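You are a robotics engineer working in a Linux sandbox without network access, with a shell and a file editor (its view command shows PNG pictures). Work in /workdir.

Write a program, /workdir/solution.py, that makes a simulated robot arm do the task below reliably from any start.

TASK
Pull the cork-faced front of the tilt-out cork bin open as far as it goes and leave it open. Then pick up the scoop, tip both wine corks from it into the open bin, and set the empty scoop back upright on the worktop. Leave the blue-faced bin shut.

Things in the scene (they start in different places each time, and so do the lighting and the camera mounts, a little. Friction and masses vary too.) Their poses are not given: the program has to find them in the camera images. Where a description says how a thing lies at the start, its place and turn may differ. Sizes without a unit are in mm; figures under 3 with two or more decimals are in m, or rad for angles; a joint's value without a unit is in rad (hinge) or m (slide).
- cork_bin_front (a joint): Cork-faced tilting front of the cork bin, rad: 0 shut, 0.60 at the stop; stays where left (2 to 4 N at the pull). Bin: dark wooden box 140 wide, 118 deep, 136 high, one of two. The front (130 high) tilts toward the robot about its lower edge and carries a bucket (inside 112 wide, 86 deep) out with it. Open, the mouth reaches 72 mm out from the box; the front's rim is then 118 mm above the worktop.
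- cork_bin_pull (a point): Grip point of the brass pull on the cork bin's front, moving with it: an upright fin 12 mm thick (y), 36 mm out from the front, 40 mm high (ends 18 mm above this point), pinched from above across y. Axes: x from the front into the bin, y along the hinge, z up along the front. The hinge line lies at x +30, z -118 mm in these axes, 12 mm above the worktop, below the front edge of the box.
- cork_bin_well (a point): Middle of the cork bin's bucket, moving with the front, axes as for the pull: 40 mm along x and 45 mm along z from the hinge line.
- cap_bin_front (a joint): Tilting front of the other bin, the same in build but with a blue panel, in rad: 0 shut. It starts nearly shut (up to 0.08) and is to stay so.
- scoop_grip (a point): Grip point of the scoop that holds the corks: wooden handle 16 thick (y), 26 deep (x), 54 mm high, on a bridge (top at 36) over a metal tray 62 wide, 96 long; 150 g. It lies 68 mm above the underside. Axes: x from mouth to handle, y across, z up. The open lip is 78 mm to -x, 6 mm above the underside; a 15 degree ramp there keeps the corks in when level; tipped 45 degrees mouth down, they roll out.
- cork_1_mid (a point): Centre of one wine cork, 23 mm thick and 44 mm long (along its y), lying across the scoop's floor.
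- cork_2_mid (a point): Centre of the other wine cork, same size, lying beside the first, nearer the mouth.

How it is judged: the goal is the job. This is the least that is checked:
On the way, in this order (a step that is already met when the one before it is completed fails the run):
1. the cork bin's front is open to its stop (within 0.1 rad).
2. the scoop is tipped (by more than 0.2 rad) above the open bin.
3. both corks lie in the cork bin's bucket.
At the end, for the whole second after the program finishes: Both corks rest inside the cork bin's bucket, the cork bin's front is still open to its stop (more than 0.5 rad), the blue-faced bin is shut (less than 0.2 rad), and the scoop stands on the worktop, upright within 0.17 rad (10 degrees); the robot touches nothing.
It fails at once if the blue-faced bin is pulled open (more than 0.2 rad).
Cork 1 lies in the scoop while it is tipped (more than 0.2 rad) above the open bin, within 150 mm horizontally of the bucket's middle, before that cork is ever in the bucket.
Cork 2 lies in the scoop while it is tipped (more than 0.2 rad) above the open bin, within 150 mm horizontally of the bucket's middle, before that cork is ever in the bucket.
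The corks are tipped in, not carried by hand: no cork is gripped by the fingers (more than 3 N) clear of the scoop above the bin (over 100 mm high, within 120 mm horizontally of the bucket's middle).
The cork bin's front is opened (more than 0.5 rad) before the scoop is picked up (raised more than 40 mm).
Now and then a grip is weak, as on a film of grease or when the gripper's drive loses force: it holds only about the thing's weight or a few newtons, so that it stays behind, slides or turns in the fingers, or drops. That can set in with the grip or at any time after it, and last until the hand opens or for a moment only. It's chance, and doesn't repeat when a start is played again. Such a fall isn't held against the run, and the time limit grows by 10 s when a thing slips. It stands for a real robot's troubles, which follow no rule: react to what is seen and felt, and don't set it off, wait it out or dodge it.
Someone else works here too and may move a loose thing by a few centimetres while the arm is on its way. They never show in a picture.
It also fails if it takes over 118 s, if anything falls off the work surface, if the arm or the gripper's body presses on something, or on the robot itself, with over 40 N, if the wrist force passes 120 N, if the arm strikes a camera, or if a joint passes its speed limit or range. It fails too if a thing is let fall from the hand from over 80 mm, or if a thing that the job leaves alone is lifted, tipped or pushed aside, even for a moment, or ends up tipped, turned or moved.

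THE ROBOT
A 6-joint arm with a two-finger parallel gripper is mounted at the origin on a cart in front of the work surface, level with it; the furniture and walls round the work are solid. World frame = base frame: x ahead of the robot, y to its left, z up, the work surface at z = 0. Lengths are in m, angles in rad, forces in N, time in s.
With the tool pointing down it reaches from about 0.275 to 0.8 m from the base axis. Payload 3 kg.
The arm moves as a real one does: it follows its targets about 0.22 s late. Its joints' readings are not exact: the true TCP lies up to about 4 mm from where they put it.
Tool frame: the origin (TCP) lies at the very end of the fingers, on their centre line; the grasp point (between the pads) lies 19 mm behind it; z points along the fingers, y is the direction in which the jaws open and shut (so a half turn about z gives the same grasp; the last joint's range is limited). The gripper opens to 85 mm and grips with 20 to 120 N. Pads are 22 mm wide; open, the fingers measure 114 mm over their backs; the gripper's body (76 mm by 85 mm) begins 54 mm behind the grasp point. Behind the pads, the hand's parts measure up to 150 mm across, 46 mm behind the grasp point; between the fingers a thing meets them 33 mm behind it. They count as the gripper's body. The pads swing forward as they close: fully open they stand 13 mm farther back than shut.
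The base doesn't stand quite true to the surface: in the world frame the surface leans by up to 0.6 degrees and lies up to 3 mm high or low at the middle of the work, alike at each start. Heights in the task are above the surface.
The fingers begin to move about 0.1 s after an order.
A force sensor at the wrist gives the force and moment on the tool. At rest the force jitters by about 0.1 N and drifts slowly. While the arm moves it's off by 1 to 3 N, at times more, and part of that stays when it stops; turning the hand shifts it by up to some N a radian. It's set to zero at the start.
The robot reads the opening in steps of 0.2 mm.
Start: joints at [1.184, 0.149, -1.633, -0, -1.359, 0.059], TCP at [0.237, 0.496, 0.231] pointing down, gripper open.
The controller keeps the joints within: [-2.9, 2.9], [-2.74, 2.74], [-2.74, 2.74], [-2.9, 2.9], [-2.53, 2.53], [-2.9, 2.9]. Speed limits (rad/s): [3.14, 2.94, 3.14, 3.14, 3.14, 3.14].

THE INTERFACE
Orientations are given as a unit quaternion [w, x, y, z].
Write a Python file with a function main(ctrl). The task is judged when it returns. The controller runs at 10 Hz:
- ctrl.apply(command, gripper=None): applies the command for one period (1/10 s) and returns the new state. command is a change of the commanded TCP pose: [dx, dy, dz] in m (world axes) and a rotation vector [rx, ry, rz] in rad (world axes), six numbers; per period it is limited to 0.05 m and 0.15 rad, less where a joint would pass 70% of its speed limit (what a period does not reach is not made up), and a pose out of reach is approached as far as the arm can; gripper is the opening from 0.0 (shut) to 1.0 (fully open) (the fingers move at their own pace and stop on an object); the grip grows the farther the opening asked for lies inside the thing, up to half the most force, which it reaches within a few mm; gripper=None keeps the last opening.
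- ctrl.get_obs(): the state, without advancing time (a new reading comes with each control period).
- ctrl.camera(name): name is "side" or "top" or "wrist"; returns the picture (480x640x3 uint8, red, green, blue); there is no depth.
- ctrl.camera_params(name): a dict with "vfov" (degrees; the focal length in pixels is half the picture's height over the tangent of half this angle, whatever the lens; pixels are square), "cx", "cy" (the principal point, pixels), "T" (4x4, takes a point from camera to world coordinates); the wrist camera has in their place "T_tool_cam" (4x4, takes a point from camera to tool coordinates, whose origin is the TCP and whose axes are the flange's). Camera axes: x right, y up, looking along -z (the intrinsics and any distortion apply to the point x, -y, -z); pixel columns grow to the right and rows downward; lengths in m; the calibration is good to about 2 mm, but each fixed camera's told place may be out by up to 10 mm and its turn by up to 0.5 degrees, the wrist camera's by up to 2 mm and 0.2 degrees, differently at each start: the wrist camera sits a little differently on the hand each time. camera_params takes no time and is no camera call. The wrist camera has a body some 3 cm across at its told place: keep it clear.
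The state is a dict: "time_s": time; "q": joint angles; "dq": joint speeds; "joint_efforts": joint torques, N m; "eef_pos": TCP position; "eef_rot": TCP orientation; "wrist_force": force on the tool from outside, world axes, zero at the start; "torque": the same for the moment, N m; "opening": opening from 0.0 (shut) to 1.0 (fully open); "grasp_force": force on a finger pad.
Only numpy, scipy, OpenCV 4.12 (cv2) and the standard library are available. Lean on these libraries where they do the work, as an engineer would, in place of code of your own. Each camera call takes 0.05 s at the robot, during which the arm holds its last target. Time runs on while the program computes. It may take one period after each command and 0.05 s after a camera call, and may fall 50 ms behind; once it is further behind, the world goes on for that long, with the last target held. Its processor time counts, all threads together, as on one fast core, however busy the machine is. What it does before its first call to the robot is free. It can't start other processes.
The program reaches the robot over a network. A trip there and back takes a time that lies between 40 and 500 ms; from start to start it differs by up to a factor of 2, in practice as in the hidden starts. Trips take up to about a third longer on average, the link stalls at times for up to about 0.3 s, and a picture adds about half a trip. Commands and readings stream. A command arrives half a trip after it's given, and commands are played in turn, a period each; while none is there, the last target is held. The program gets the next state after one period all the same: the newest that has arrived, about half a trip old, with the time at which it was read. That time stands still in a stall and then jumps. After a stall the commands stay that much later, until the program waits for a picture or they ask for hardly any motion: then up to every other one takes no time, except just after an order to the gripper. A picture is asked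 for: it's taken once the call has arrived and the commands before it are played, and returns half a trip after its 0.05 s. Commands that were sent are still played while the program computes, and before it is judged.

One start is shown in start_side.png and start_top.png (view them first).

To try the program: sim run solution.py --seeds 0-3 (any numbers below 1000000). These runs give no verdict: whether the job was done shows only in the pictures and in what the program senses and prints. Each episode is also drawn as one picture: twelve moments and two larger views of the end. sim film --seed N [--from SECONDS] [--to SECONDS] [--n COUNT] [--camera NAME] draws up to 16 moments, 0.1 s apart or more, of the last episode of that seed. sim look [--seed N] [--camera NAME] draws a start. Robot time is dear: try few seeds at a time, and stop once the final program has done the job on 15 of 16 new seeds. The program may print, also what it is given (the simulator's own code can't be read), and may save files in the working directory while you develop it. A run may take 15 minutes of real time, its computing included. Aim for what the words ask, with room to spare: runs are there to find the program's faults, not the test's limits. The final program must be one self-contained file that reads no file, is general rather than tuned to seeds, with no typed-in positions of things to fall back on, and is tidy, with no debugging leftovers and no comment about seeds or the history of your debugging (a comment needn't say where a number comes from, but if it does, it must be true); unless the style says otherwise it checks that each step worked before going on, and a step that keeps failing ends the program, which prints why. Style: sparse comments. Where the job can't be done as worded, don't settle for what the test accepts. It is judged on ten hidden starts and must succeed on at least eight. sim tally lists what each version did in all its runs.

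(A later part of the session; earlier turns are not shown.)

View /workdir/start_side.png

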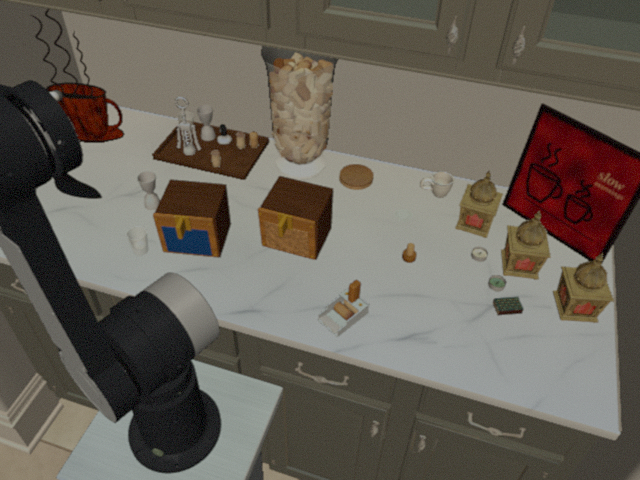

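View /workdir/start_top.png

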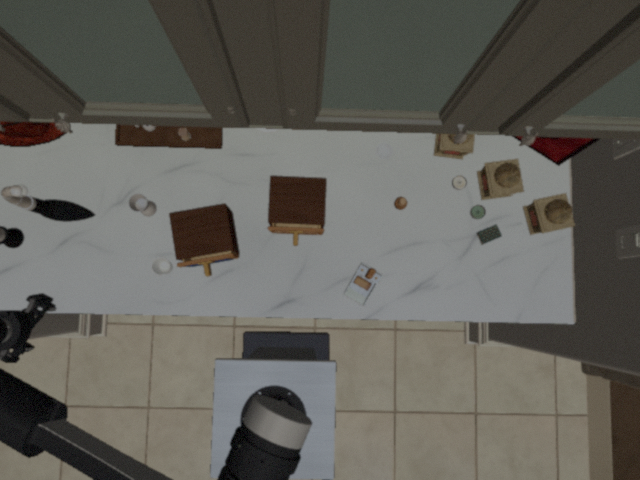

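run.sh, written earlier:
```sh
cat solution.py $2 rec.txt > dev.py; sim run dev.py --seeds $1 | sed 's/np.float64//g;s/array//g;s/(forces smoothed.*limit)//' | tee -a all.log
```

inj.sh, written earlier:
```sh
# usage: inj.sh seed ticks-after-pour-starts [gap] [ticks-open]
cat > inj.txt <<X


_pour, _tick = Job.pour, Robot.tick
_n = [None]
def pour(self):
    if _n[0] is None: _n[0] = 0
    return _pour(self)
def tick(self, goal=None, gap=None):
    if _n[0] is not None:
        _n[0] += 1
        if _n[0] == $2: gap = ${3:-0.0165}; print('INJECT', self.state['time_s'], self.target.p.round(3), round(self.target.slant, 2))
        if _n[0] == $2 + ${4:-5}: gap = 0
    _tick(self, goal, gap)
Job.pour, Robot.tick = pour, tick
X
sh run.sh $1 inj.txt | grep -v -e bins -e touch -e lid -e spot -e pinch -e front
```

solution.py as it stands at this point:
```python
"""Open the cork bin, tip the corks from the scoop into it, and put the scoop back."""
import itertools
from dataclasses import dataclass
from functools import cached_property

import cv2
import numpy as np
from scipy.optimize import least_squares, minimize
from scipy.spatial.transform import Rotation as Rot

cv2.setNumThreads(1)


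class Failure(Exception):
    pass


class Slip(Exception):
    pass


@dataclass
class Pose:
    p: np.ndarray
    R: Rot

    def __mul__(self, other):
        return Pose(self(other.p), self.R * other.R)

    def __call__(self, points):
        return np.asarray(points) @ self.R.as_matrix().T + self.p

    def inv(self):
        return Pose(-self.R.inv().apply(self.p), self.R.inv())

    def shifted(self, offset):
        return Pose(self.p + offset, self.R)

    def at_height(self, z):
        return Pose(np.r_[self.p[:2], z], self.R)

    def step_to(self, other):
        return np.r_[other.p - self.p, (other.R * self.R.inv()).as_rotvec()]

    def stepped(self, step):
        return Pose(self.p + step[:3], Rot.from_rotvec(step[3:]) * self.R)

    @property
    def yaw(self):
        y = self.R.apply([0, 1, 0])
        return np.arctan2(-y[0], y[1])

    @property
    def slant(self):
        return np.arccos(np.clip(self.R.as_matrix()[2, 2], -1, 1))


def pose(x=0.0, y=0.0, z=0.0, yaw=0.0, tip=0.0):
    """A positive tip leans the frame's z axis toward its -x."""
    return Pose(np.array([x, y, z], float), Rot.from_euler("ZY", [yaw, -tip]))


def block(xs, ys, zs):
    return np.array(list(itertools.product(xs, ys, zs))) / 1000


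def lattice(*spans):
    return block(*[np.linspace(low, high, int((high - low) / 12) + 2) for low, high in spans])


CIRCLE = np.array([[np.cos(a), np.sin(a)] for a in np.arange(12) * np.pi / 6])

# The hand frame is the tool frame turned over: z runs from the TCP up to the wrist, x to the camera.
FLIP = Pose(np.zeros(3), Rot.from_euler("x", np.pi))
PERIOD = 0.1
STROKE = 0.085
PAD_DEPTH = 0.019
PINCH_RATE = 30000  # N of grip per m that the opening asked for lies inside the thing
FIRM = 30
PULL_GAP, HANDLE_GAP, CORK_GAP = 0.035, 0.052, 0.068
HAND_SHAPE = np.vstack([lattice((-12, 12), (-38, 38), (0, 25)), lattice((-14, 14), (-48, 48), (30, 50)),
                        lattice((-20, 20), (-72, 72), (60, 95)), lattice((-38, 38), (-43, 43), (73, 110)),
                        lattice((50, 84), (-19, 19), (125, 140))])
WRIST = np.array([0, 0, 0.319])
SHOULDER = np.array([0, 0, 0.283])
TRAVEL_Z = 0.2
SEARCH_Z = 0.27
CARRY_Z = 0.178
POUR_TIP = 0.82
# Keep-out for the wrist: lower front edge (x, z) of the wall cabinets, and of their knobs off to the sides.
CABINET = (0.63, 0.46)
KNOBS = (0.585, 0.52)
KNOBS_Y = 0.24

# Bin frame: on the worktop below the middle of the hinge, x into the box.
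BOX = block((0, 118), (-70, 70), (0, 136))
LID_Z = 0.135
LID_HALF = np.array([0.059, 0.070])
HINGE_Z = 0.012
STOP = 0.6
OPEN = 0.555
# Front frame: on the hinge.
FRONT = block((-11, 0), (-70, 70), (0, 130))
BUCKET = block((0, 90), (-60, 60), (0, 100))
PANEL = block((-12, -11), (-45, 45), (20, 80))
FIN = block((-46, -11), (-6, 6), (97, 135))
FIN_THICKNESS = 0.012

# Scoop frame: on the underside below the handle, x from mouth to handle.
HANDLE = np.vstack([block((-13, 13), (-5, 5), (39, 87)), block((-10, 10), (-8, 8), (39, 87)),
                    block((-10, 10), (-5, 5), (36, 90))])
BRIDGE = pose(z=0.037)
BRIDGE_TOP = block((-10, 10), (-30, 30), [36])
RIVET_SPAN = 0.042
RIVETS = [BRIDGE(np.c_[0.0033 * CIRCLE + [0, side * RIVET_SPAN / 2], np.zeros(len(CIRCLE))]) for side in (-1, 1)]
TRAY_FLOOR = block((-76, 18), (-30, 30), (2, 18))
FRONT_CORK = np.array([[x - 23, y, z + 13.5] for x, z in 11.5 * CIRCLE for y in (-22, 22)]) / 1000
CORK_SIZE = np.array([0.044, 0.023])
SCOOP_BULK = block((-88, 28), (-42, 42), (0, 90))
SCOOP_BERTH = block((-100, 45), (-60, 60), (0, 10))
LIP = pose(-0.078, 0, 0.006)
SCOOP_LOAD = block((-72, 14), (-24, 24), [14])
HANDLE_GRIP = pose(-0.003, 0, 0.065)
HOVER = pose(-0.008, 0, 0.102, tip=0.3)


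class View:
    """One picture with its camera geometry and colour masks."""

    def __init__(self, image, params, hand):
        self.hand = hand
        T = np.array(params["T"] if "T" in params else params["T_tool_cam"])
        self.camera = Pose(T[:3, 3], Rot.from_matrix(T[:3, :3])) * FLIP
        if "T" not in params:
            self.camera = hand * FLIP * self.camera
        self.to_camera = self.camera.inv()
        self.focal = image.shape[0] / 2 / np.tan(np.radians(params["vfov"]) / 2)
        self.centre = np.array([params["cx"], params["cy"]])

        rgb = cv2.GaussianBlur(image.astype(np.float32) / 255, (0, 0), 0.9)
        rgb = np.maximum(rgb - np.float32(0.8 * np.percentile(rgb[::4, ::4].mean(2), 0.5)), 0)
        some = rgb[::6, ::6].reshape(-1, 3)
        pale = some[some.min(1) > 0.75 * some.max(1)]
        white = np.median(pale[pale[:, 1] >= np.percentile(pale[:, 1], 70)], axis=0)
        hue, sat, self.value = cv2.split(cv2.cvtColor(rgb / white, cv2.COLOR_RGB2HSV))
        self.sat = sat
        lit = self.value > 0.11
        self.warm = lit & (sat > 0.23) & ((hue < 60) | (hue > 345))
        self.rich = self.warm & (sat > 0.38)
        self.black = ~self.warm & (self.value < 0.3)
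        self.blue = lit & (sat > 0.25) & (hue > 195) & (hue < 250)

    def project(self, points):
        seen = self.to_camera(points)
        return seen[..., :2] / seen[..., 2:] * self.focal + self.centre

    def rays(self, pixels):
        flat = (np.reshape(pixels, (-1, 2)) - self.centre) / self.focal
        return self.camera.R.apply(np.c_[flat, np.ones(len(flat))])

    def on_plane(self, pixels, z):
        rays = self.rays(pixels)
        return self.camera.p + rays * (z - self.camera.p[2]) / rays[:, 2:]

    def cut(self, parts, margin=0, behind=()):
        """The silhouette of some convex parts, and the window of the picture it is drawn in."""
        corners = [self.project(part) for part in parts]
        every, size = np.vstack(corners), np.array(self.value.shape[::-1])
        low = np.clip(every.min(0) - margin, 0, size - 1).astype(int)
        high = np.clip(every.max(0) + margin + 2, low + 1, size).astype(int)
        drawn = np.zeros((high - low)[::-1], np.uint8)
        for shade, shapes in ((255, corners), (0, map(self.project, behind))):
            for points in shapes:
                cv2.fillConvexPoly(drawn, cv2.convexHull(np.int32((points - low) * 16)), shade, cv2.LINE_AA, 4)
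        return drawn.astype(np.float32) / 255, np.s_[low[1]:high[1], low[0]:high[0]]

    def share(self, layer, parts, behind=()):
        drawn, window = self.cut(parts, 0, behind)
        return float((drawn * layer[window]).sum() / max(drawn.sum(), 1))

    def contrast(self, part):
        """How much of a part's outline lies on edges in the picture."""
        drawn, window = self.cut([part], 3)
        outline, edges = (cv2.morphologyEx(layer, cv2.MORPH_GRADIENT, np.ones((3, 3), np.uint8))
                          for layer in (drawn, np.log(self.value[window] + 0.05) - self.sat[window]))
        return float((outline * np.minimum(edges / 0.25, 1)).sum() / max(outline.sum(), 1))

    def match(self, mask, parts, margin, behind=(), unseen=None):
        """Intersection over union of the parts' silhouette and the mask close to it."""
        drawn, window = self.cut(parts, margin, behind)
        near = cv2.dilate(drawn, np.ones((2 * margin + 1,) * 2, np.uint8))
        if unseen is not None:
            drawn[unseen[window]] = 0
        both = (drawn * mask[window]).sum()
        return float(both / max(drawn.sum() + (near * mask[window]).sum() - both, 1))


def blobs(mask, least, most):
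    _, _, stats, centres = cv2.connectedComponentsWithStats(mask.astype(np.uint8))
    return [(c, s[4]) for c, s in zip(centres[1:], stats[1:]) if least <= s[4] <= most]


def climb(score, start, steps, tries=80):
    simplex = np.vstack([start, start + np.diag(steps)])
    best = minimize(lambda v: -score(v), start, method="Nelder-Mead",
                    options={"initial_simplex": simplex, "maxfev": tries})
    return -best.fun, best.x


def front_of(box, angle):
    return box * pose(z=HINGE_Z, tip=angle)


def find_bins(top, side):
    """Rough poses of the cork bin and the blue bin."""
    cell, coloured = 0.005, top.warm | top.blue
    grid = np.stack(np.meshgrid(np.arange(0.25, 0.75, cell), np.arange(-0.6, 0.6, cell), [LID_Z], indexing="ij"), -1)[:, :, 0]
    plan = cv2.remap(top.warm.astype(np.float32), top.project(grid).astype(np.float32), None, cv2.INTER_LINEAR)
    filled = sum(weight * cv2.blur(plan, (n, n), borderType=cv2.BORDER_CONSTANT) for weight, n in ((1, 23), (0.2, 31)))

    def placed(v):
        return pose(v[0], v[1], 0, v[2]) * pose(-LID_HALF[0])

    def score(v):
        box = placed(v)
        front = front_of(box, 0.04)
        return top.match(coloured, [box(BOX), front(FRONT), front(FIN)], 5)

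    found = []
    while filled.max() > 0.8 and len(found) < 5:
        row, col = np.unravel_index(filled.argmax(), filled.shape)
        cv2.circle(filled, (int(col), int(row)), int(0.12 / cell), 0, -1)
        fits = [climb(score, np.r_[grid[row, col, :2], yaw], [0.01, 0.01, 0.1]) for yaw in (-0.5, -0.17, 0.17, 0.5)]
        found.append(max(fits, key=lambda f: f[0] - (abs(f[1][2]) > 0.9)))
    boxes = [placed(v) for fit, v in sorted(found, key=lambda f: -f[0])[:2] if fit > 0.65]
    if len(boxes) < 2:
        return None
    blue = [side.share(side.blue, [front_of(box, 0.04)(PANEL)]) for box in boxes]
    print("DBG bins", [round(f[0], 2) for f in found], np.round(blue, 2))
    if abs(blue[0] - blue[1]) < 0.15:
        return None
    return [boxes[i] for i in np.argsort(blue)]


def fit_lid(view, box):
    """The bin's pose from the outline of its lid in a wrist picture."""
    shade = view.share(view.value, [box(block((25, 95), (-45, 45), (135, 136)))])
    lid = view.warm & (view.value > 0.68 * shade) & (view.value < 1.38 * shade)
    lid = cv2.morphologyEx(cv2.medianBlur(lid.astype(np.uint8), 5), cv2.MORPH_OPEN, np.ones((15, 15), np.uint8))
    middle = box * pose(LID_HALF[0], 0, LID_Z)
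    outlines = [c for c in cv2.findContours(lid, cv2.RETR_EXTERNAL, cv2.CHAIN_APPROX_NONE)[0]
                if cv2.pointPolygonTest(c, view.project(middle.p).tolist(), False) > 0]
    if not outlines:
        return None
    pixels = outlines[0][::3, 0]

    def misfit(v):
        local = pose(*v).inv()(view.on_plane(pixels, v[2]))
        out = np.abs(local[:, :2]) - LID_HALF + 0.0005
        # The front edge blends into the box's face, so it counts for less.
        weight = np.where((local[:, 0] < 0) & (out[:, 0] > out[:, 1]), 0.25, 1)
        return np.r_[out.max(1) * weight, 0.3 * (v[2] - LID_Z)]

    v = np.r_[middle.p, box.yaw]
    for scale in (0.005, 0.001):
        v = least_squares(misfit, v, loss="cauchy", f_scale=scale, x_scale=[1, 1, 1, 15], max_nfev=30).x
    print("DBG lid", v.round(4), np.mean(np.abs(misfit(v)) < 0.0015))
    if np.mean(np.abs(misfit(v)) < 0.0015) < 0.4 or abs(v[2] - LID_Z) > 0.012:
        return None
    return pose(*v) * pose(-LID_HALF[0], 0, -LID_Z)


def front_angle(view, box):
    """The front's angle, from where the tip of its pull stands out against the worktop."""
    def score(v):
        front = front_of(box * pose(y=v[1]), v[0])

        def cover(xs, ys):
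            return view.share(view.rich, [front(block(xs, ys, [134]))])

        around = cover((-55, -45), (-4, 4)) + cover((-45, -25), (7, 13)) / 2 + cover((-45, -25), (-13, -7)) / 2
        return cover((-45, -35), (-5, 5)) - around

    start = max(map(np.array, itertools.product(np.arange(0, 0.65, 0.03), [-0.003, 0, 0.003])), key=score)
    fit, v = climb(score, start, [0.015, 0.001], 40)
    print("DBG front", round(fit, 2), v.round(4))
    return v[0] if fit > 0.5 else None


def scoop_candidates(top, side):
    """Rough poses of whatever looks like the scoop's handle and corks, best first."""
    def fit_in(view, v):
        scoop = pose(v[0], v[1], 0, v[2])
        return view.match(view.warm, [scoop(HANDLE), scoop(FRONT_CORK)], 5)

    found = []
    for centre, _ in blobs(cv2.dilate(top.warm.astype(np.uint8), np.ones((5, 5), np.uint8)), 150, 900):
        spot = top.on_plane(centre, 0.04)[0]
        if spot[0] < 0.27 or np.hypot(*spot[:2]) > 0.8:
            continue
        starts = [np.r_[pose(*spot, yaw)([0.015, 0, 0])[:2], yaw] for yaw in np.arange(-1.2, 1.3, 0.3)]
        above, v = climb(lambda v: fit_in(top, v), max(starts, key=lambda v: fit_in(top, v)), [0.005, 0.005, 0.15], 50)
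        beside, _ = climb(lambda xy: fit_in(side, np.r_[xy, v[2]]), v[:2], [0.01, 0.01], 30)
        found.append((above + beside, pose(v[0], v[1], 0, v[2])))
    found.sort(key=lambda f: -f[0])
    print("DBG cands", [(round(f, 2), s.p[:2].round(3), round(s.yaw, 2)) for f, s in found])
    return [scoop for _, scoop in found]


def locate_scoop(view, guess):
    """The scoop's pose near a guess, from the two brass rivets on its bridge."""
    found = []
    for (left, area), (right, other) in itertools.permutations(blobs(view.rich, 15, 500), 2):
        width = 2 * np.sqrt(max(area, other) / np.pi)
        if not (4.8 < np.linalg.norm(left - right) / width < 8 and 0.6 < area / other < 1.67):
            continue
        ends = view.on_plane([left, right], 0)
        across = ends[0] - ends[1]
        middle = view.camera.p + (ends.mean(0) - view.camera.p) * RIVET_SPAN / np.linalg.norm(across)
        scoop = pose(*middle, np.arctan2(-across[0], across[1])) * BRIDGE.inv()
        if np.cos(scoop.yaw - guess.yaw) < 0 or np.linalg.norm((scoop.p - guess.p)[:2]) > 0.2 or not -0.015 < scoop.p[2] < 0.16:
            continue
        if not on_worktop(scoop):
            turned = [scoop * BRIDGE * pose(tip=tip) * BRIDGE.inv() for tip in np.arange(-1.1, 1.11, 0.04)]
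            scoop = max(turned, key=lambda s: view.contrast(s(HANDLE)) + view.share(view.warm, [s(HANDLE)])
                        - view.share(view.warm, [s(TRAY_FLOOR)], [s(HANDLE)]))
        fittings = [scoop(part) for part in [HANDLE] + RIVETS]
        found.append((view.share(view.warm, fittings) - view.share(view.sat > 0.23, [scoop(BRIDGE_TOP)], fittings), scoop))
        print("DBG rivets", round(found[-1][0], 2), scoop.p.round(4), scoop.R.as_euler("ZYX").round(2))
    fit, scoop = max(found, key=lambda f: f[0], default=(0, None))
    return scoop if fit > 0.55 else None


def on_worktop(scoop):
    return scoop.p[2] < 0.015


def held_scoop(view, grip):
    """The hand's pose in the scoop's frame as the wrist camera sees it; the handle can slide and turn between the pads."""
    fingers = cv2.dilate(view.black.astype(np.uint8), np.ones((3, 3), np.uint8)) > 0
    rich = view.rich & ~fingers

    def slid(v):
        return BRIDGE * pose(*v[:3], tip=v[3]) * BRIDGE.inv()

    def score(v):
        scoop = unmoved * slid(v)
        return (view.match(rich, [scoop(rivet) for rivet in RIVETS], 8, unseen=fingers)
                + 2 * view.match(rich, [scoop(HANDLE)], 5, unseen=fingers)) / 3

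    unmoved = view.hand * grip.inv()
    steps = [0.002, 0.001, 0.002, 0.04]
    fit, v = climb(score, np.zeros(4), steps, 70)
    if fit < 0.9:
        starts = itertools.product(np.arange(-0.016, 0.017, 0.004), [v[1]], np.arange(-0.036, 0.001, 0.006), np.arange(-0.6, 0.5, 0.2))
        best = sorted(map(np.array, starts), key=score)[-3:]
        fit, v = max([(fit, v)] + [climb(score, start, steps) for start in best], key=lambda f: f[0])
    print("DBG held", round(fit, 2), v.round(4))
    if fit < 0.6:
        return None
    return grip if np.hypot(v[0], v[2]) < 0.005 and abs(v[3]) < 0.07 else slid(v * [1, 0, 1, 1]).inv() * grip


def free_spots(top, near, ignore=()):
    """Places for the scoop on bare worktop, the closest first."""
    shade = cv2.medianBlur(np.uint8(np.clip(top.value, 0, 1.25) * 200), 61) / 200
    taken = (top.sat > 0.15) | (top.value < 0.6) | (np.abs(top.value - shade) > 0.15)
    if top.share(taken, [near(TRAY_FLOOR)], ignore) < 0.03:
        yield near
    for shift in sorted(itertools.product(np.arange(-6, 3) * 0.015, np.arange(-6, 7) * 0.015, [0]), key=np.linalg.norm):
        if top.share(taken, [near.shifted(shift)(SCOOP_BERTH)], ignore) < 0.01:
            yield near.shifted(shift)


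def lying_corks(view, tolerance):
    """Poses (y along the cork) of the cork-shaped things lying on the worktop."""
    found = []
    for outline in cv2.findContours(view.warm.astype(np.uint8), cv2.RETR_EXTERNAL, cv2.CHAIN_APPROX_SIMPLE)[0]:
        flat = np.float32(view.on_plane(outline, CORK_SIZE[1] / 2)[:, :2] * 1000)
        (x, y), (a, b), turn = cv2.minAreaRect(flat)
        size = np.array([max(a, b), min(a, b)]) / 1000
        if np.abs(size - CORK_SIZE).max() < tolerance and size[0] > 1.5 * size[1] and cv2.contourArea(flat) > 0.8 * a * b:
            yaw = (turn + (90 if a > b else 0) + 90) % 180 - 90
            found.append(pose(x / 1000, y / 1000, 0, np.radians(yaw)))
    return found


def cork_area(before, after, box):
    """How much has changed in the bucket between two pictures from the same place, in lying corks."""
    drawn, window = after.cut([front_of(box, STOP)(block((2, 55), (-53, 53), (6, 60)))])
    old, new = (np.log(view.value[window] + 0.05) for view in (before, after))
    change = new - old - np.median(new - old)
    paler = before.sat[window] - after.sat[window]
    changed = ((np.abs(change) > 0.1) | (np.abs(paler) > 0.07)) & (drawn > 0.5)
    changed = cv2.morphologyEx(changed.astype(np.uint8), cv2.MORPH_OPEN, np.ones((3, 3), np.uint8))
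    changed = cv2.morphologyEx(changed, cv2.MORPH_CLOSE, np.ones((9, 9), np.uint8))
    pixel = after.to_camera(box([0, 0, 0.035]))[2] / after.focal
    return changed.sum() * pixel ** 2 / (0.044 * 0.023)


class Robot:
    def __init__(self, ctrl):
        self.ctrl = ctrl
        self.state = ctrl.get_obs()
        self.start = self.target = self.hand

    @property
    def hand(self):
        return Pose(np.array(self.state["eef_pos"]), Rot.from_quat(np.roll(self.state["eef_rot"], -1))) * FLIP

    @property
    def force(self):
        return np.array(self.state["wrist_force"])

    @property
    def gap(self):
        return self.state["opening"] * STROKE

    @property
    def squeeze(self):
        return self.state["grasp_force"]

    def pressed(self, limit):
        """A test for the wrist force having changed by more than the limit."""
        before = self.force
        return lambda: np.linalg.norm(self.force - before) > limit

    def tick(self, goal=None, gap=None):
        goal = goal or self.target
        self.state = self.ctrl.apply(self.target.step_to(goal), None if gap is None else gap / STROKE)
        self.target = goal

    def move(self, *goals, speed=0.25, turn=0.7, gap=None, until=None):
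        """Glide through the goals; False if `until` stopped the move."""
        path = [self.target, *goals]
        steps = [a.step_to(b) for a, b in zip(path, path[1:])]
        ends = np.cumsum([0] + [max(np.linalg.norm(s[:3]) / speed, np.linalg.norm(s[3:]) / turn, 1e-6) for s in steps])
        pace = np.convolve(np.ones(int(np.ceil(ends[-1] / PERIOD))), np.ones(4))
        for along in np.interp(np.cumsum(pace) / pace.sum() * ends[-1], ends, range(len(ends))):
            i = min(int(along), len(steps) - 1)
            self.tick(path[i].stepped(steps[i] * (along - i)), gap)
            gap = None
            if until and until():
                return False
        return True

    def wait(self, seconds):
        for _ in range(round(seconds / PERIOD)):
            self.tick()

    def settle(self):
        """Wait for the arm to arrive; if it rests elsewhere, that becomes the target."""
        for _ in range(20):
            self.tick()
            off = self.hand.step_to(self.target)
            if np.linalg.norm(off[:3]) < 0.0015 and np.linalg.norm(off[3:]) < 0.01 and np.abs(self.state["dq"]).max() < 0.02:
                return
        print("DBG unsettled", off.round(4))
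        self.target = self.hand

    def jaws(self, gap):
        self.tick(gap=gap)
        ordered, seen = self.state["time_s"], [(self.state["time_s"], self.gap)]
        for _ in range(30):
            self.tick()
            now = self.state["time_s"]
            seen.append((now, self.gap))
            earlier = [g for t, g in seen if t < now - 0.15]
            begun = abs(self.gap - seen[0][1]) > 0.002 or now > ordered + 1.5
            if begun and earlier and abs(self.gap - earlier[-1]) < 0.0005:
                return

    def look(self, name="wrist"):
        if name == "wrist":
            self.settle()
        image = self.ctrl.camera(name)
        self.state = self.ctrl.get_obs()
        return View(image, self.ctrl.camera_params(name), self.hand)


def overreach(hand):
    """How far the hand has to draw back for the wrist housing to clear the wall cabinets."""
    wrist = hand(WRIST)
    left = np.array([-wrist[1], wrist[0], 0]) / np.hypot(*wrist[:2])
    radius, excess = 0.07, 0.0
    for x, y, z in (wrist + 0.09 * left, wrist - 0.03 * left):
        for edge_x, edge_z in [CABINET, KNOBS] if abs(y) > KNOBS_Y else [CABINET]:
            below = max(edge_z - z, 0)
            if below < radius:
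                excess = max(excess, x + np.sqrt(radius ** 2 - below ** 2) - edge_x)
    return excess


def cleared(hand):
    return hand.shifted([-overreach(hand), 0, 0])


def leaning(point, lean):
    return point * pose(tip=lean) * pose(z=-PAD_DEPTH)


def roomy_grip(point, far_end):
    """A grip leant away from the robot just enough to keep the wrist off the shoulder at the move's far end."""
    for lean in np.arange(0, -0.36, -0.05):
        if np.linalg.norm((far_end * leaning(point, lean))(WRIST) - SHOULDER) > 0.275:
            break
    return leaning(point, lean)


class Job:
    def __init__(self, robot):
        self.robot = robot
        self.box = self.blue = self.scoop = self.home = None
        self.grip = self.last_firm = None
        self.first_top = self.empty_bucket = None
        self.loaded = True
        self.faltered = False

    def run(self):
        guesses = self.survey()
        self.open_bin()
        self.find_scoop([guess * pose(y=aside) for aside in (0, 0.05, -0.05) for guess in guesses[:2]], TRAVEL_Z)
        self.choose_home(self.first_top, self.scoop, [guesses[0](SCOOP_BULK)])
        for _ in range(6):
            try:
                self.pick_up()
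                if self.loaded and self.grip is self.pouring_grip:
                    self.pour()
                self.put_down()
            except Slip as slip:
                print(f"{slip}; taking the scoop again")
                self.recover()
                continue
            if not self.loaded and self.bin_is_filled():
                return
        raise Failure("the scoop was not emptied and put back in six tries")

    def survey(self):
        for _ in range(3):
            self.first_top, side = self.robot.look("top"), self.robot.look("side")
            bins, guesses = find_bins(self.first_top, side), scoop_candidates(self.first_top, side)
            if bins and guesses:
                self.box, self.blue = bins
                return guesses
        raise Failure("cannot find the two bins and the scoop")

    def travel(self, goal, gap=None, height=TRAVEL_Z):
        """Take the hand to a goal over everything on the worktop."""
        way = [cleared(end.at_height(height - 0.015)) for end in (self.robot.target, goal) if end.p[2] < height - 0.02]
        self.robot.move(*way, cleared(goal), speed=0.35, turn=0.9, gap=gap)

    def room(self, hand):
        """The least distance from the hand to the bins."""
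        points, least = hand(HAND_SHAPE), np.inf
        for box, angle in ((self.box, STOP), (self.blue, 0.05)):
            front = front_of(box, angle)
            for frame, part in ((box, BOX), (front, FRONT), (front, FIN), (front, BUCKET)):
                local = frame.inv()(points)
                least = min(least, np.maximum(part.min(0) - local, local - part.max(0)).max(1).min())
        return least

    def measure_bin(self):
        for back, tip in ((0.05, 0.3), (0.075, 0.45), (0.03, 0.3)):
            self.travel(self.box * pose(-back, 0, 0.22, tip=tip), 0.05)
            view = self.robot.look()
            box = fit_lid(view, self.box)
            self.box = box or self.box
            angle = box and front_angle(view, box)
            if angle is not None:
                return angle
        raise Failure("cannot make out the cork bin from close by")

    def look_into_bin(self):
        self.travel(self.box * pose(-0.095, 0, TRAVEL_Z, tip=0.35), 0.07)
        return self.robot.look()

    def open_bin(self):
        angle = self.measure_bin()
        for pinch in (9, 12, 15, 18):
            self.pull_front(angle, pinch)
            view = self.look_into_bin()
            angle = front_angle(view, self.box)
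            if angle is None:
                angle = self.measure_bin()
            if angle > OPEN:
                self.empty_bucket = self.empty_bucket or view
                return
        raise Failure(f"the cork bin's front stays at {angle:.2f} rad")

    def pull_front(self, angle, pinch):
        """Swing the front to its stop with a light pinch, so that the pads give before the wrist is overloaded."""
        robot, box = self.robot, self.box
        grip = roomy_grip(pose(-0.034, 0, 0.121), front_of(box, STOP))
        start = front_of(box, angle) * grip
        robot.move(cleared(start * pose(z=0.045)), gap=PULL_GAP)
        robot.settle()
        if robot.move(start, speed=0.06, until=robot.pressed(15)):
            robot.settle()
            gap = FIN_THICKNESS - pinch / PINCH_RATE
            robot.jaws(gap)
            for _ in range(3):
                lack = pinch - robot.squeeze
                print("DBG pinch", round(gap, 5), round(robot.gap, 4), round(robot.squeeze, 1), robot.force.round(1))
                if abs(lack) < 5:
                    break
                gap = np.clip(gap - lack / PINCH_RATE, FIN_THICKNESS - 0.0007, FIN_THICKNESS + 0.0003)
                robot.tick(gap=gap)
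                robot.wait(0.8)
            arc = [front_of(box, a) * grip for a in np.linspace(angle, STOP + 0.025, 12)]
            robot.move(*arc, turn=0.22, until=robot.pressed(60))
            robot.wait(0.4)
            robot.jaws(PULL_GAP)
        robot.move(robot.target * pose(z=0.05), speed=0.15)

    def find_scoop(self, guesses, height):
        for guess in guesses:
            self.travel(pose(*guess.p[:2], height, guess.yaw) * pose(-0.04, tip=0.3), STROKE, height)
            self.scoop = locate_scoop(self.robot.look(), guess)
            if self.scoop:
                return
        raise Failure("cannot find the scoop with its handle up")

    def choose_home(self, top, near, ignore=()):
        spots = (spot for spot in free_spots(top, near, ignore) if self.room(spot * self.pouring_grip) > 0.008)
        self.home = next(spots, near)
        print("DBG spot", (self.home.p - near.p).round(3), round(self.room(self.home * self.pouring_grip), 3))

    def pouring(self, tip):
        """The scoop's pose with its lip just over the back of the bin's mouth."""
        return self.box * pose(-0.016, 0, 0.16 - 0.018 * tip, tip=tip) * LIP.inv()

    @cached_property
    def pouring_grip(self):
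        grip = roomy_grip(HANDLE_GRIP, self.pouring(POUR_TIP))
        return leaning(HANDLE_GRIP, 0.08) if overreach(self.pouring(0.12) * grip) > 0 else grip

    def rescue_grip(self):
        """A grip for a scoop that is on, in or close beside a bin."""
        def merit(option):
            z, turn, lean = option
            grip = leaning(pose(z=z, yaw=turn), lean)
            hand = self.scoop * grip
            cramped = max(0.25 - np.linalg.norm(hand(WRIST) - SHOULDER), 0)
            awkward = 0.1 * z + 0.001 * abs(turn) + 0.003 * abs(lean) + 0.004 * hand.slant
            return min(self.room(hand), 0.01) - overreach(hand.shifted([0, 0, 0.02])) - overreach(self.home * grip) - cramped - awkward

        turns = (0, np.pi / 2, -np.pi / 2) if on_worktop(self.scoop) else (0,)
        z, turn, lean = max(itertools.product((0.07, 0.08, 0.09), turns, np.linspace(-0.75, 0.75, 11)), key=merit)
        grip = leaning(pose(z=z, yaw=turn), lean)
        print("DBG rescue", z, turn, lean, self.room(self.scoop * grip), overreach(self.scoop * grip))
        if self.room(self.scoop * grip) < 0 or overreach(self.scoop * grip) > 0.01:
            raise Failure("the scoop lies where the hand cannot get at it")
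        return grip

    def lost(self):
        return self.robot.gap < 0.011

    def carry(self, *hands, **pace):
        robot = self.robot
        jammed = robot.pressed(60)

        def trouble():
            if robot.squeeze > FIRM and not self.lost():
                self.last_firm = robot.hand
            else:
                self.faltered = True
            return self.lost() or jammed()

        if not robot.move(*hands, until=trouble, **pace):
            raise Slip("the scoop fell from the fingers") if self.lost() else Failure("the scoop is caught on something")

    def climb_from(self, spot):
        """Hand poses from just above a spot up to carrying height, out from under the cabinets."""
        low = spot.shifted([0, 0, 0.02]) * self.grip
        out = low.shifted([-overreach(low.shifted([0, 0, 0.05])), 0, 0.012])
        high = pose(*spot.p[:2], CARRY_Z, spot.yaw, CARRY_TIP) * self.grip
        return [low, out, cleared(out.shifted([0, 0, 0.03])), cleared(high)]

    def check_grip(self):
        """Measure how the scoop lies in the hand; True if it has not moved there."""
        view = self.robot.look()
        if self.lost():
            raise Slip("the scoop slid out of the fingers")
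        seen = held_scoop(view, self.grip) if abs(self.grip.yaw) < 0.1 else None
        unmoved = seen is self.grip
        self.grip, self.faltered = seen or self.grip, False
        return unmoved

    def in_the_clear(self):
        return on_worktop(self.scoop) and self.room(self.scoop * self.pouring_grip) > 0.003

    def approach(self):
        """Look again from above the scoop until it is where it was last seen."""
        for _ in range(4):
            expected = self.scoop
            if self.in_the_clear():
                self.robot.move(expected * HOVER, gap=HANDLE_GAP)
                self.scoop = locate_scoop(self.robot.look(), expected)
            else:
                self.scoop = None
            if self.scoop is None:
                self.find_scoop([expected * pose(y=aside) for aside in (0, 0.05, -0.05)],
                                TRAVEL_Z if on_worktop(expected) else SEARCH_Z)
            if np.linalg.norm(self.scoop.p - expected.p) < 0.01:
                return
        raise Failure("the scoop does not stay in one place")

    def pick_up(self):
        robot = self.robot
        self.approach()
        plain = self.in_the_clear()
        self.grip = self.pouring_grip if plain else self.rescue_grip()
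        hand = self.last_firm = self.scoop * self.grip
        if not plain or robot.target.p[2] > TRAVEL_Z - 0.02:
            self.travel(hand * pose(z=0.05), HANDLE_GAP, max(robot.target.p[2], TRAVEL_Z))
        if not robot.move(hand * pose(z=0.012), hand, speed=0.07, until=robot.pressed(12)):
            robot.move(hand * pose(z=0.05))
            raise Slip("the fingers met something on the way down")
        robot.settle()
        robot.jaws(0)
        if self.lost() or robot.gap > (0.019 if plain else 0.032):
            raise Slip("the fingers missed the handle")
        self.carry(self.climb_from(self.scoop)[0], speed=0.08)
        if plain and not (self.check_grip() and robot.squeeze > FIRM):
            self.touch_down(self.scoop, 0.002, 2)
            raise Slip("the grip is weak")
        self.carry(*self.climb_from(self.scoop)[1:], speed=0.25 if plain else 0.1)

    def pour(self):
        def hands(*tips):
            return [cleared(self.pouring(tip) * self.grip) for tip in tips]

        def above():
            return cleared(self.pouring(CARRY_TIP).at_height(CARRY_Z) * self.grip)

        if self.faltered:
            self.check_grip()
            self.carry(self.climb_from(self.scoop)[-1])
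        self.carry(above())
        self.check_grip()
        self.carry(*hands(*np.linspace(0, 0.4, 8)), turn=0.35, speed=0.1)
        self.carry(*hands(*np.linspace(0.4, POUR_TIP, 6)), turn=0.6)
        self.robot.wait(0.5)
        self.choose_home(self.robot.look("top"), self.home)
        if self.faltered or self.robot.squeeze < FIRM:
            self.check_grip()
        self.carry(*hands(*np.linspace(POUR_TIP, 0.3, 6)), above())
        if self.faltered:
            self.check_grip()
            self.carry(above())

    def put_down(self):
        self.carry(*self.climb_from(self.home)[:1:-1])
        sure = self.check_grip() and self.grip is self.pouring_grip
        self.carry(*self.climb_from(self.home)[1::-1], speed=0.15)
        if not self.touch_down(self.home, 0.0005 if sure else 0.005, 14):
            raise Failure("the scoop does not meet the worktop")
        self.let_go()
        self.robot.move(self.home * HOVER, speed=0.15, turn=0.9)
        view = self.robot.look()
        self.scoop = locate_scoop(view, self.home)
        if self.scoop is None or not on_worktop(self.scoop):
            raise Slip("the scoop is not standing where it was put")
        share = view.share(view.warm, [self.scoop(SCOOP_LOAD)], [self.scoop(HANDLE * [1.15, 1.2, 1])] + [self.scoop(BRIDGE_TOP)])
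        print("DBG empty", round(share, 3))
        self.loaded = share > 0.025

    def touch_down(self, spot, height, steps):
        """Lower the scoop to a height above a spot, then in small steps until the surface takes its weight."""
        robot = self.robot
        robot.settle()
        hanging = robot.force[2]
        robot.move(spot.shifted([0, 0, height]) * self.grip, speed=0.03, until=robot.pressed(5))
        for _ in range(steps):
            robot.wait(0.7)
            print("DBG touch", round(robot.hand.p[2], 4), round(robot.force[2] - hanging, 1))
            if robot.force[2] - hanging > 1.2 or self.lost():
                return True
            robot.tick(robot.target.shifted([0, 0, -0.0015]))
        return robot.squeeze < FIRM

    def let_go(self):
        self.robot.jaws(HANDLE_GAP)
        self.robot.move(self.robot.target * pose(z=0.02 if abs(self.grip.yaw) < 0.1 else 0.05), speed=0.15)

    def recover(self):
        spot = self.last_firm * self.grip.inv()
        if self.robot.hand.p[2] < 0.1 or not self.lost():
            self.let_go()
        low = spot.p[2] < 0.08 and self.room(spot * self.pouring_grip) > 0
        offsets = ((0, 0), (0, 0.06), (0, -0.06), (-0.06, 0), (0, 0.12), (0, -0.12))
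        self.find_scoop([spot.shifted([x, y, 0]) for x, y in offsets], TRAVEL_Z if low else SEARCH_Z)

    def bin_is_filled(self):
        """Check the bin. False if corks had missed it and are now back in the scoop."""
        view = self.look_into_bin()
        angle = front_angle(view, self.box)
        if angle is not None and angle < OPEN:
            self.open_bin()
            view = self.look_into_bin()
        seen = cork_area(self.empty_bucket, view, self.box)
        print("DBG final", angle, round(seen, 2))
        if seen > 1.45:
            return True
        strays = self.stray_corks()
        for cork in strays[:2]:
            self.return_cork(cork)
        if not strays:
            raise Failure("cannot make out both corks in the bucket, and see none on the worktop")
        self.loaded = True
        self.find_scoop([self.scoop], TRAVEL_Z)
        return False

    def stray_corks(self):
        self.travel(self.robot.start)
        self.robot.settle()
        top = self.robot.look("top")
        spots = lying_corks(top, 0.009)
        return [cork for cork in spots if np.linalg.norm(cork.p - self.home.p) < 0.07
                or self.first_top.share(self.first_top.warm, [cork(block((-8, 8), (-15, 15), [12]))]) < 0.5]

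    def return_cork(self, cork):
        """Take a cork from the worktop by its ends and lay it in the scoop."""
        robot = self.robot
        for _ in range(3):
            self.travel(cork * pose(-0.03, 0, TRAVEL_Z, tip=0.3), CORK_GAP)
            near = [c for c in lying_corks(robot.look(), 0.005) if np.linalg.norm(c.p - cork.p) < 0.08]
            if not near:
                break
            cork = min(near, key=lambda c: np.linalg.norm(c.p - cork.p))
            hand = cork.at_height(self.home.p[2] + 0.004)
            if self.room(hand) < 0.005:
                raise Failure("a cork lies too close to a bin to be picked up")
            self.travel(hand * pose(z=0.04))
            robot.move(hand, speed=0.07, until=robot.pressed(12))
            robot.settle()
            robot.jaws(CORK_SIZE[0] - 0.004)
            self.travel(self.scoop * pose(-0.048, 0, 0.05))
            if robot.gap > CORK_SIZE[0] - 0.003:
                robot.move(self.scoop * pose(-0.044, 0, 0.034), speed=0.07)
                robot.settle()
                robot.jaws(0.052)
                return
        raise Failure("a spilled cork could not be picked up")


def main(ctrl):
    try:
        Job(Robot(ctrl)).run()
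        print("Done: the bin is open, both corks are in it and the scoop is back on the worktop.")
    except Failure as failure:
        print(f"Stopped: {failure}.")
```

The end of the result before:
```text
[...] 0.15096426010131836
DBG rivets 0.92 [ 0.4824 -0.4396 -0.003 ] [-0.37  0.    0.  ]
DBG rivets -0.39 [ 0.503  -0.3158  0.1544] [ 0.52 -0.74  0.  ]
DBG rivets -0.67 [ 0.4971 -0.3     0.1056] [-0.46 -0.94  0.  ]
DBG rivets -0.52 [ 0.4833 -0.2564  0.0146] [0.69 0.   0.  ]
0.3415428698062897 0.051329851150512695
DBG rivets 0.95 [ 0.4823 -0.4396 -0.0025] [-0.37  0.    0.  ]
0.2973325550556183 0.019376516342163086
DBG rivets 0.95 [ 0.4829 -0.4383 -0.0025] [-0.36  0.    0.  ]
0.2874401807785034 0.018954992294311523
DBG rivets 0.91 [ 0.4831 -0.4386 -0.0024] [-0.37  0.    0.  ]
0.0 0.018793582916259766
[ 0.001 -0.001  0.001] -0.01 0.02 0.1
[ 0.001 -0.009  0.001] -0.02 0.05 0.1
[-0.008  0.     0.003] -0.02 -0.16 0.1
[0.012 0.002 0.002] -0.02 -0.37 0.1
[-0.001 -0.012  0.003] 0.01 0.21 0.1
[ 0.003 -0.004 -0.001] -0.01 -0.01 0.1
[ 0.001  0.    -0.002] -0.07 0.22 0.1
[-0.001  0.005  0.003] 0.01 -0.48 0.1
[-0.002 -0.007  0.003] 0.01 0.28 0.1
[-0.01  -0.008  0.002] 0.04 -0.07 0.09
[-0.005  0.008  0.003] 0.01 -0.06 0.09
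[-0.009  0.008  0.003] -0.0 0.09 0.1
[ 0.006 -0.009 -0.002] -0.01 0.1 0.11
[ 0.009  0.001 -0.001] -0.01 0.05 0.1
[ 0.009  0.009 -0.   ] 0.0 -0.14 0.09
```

```bash
cd /workdir; python3 - <<'E'
s=open('solution.py').read()
s=s.replace("POUR_TIP = 0.82","CARRY_TIP = -0.08\nPOUR_TIP = 0.82")
s=s.replace("if self.room(hand) < 0.005:","if self.room(hand) < 0.005 or np.linalg.norm(hand.p - self.box.p) < 0.135:")
s=s.replace('''            self.travel(self.scoop * pose(-0.048, 0, 0.05))
''','''            goal = self.scoop * pose(-0.046, 0, 0.05)
            robot.move(*self.round_the_bin(hand, goal), goal)
''')
s=s.replace('''    def return_cork(''','''    def round_the_bin(self, start, goal):
        """A way at travelling height that circles the cork bin on the robot's side."""
        ends = [complex(*(self.box.p - end.p)[:2]) for end in (start, goal)]
        way = complex(*self.box.p[:2]) - np.exp(np.linspace(*np.log(ends), 8))
        return [cleared(pose(w.real, w.imag, CARRY_Z, yaw)) for w, yaw in zip(way, np.linspace(start.yaw, goal.yaw, 8))]

    def return_cork(''')
open('solution.py','w').write(s)
E
sed -i 's/-e pinch -e front/-e pinch -e front -e cands -e "rivets -"/' inj.sh
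cat > spill.txt <<'E'


_pick = Job.pick_up
_d = []
def pick_up(self):
    _pick(self)
    if not _d:
        _d.append(1); up = self.robot.target
        lip = self.scoop * LIP.shifted([0, 0, 0.004])
        self.robot.move(self.scoop.shifted([0, 0, .02]) * self.grip)
        self.robot.move(*[lip * pose(tip=t) * LIP.inv() * self.grip for t in (0, .2, .4)], turn=.15)
        self.robot.move(up)
Job.pick_up = pick_up
E
sh inj.sh 21 2; sh inj.sh 24 55 0.018 9; sh inj.sh 22 27 0.019 9; sh run.sh 3 spill.txt | grep -v -e bins -e touch -e lid -e pinch -e cands -e "rivets -"
```

```text
seed 21: ran (71.38 s, 0.12 s of it while the program computed)
  peaks : {'wrist_N': 24.74, 'joint_speed': 0.5}
  printed:
    REC 3566825
    DBG rivets 0.92 [ 0.4696 -0.3048 -0.0009] [0.07 0.   0.  ]
    DBG rivets 0.95 [ 0.4697 -0.3044 -0.0008] [0.07 0.   0.  ]
    DBG held 0.94 [-0.0003 -0.0003 -0.0005 -0.0162]
    INJECT 28.575 [ 0.471 -0.298  0.224] 0.08
    the scoop fell from the fingers; taking the scoop again
    DBG rivets 0.9 [ 0.47   -0.2908 -0.0012] [0.07 0.   0.  ]
    DBG rivets 0.93 [ 0.4701 -0.2901 -0.0006] [0.07 0.   0.  ]
    DBG held 0.95 [ 0.0001 -0.0003 -0.0001 -0.0118]
    DBG held 0.95 [ 0.0001 -0.0004 -0.0001 -0.0118]
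    DBG held 0.96 [-0.0003 -0.0004 -0.0001 -0.0202]
    DBG rivets 0.92 [ 0.4695 -0.3052 -0.0008] [0.07 0.   0.  ]
    DBG empty 0.0
    DBG final 0.5953417968749999 1.34
    Stopped: cannot make out both corks in the bucket, and see none on the worktop.
seed 21 drawn, picture: /workdir/pics/film_42_21.png
1 run
seed 24: ran (70.89 s, 0.57 s of it while the program computed)
  peaks : {'wrist_N': 28.15, 'joint_speed': 0.54}
  printed:
    REC 3543750
    DBG rivets 0.87 [ 3.739e-01 -2.300e-01 -3.000e-04] [0.22 0.   0.  ]
    DBG rivets 0.94 [ 3.743e-01 -2.302e-01 -3.000e-04] [0.22 0.   0.  ]
    DBG held 0.95 [-0.0008  0.0012 -0.0013 -0.0105]
    DBG held 0.95 [-0.0006  0.0012 -0.0009 -0.0154]
    INJECT 35.7667 [ 0.488 -0.061  0.224] 0.82
    DBG held 0.69 [0.0043 0.0008 0.0066 0.0081]
    the scoop fell from the fingers; taking the scoop again
    DBG rivets 0.92 [ 0.4403 -0.06    0.0975] [0.01 0.58 0.  ]
    DBG rivets 0.96 [ 0.439  -0.0599  0.0978] [ 0.01  0.62 -0.  ]
    DBG rescue 0.09 0 0.75 0.009882179955426396 0.0
    DBG held 0.66 [ 0.0015  0.001  -0.0073  0.0016]
    DBG rivets 0.88 [ 0.3724 -0.2299 -0.0006] [0.22 0.   0.  ]
    DBG empty 0.0
    DBG final 0.595231475830078 1.54
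    Done: the bin is open, both corks are in it and the scoop is back on the worktop.
seed 24 drawn, picture: /workdir/pics/film_43_24.png
1 run
seed 22: ran (53.81 s, 0.63 s of it while the program computed)
  peaks : {'wrist_N': 30.35, 'joint_speed': 0.32}
  printed:
    REC 3566877
    DBG rivets 0.9 [ 0.3891 -0.4351 -0.002 ] [-0.58  0.    0.  ]
    DBG rivets 0.96 [ 0.3893 -0.4347 -0.0032] [-0.57  0.    0.  ]
    DBG held 0.94 [ 0.     -0.0006  0.0006 -0.0185]
    INJECT 28.6667 [ 0.528 -0.045  0.224] 0.08
    DBG held 0.5 [-0.0038  0.0045 -0.0175 -0.3748]
    DBG held 0.66 [-0.0191 -0.0008 -0.0179 -0.0823]
    DBG held 0.66 [-0.0001 -0.0008 -0.0012  0.0083]
    DBG rivets 0.91 [ 0.3914 -0.4369 -0.0027] [-0.57  0.    0.  ]
    DBG empty 0.0
    DBG final 0.593903131484985 1.77
    Done: the bin is open, both corks are in it and the scoop is back on the worktop.
seed 22 drawn, picture: /workdir/pics/film_44_22.png
1 run
seed 3: ran (80.73 s, 0.12 s of it while the program computed)
  peaks : {'wrist_N': 26.45, 'joint_speed': 0.41}
  printed:
    REC 3590241
    DBG front 0.9 [ 0.0018 -0.0005]
    DBG front 0.87 [ 0.5861 -0.0006]
    DBG rivets 0.84 [ 0.4769 -0.3678 -0.0013] [0.14 0.   0.  ]
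    DBG spot [0. 0. 0.] 0.189
    DBG rivets 0.94 [ 0.477  -0.3677 -0.001 ] [0.14 0.   0.  ]
    DBG held 0.95 [ 0.0002 -0.0004 -0.0002 -0.0172]
    the grip is weak; taking the scoop again
    DBG rivets 0.87 [ 0.4776 -0.3676 -0.0017] [0.14 0.   0.  ]
    DBG rivets 0.89 [ 0.4776 -0.3676 -0.0012] [0.14 0.   0.  ]
    DBG held 0.96 [ 0.0002 -0.0003  0.0003 -0.0152]
    DBG held 0.96 [ 0.0002 -0.0003  0.0001 -0.0136]
    DBG spot [0. 0. 0.] 0.189
    DBG held 0.96 [ 0.0002 -0.0003  0.0001 -0.0134]
    DBG rivets 0.88 [ 0.4766 -0.3685 -0.0011] [0.14 0.   0.  ]
    DBG empty 0.0
    DBG front 0.88 [ 0.586  -0.0006]
    DBG final 0.5859762167930601 0.0
    Stopped: cannot make out both corks in the bucket, and see none on the worktop.
seed 3 drawn, picture: /workdir/pics/film_45_3.png
1 run
```

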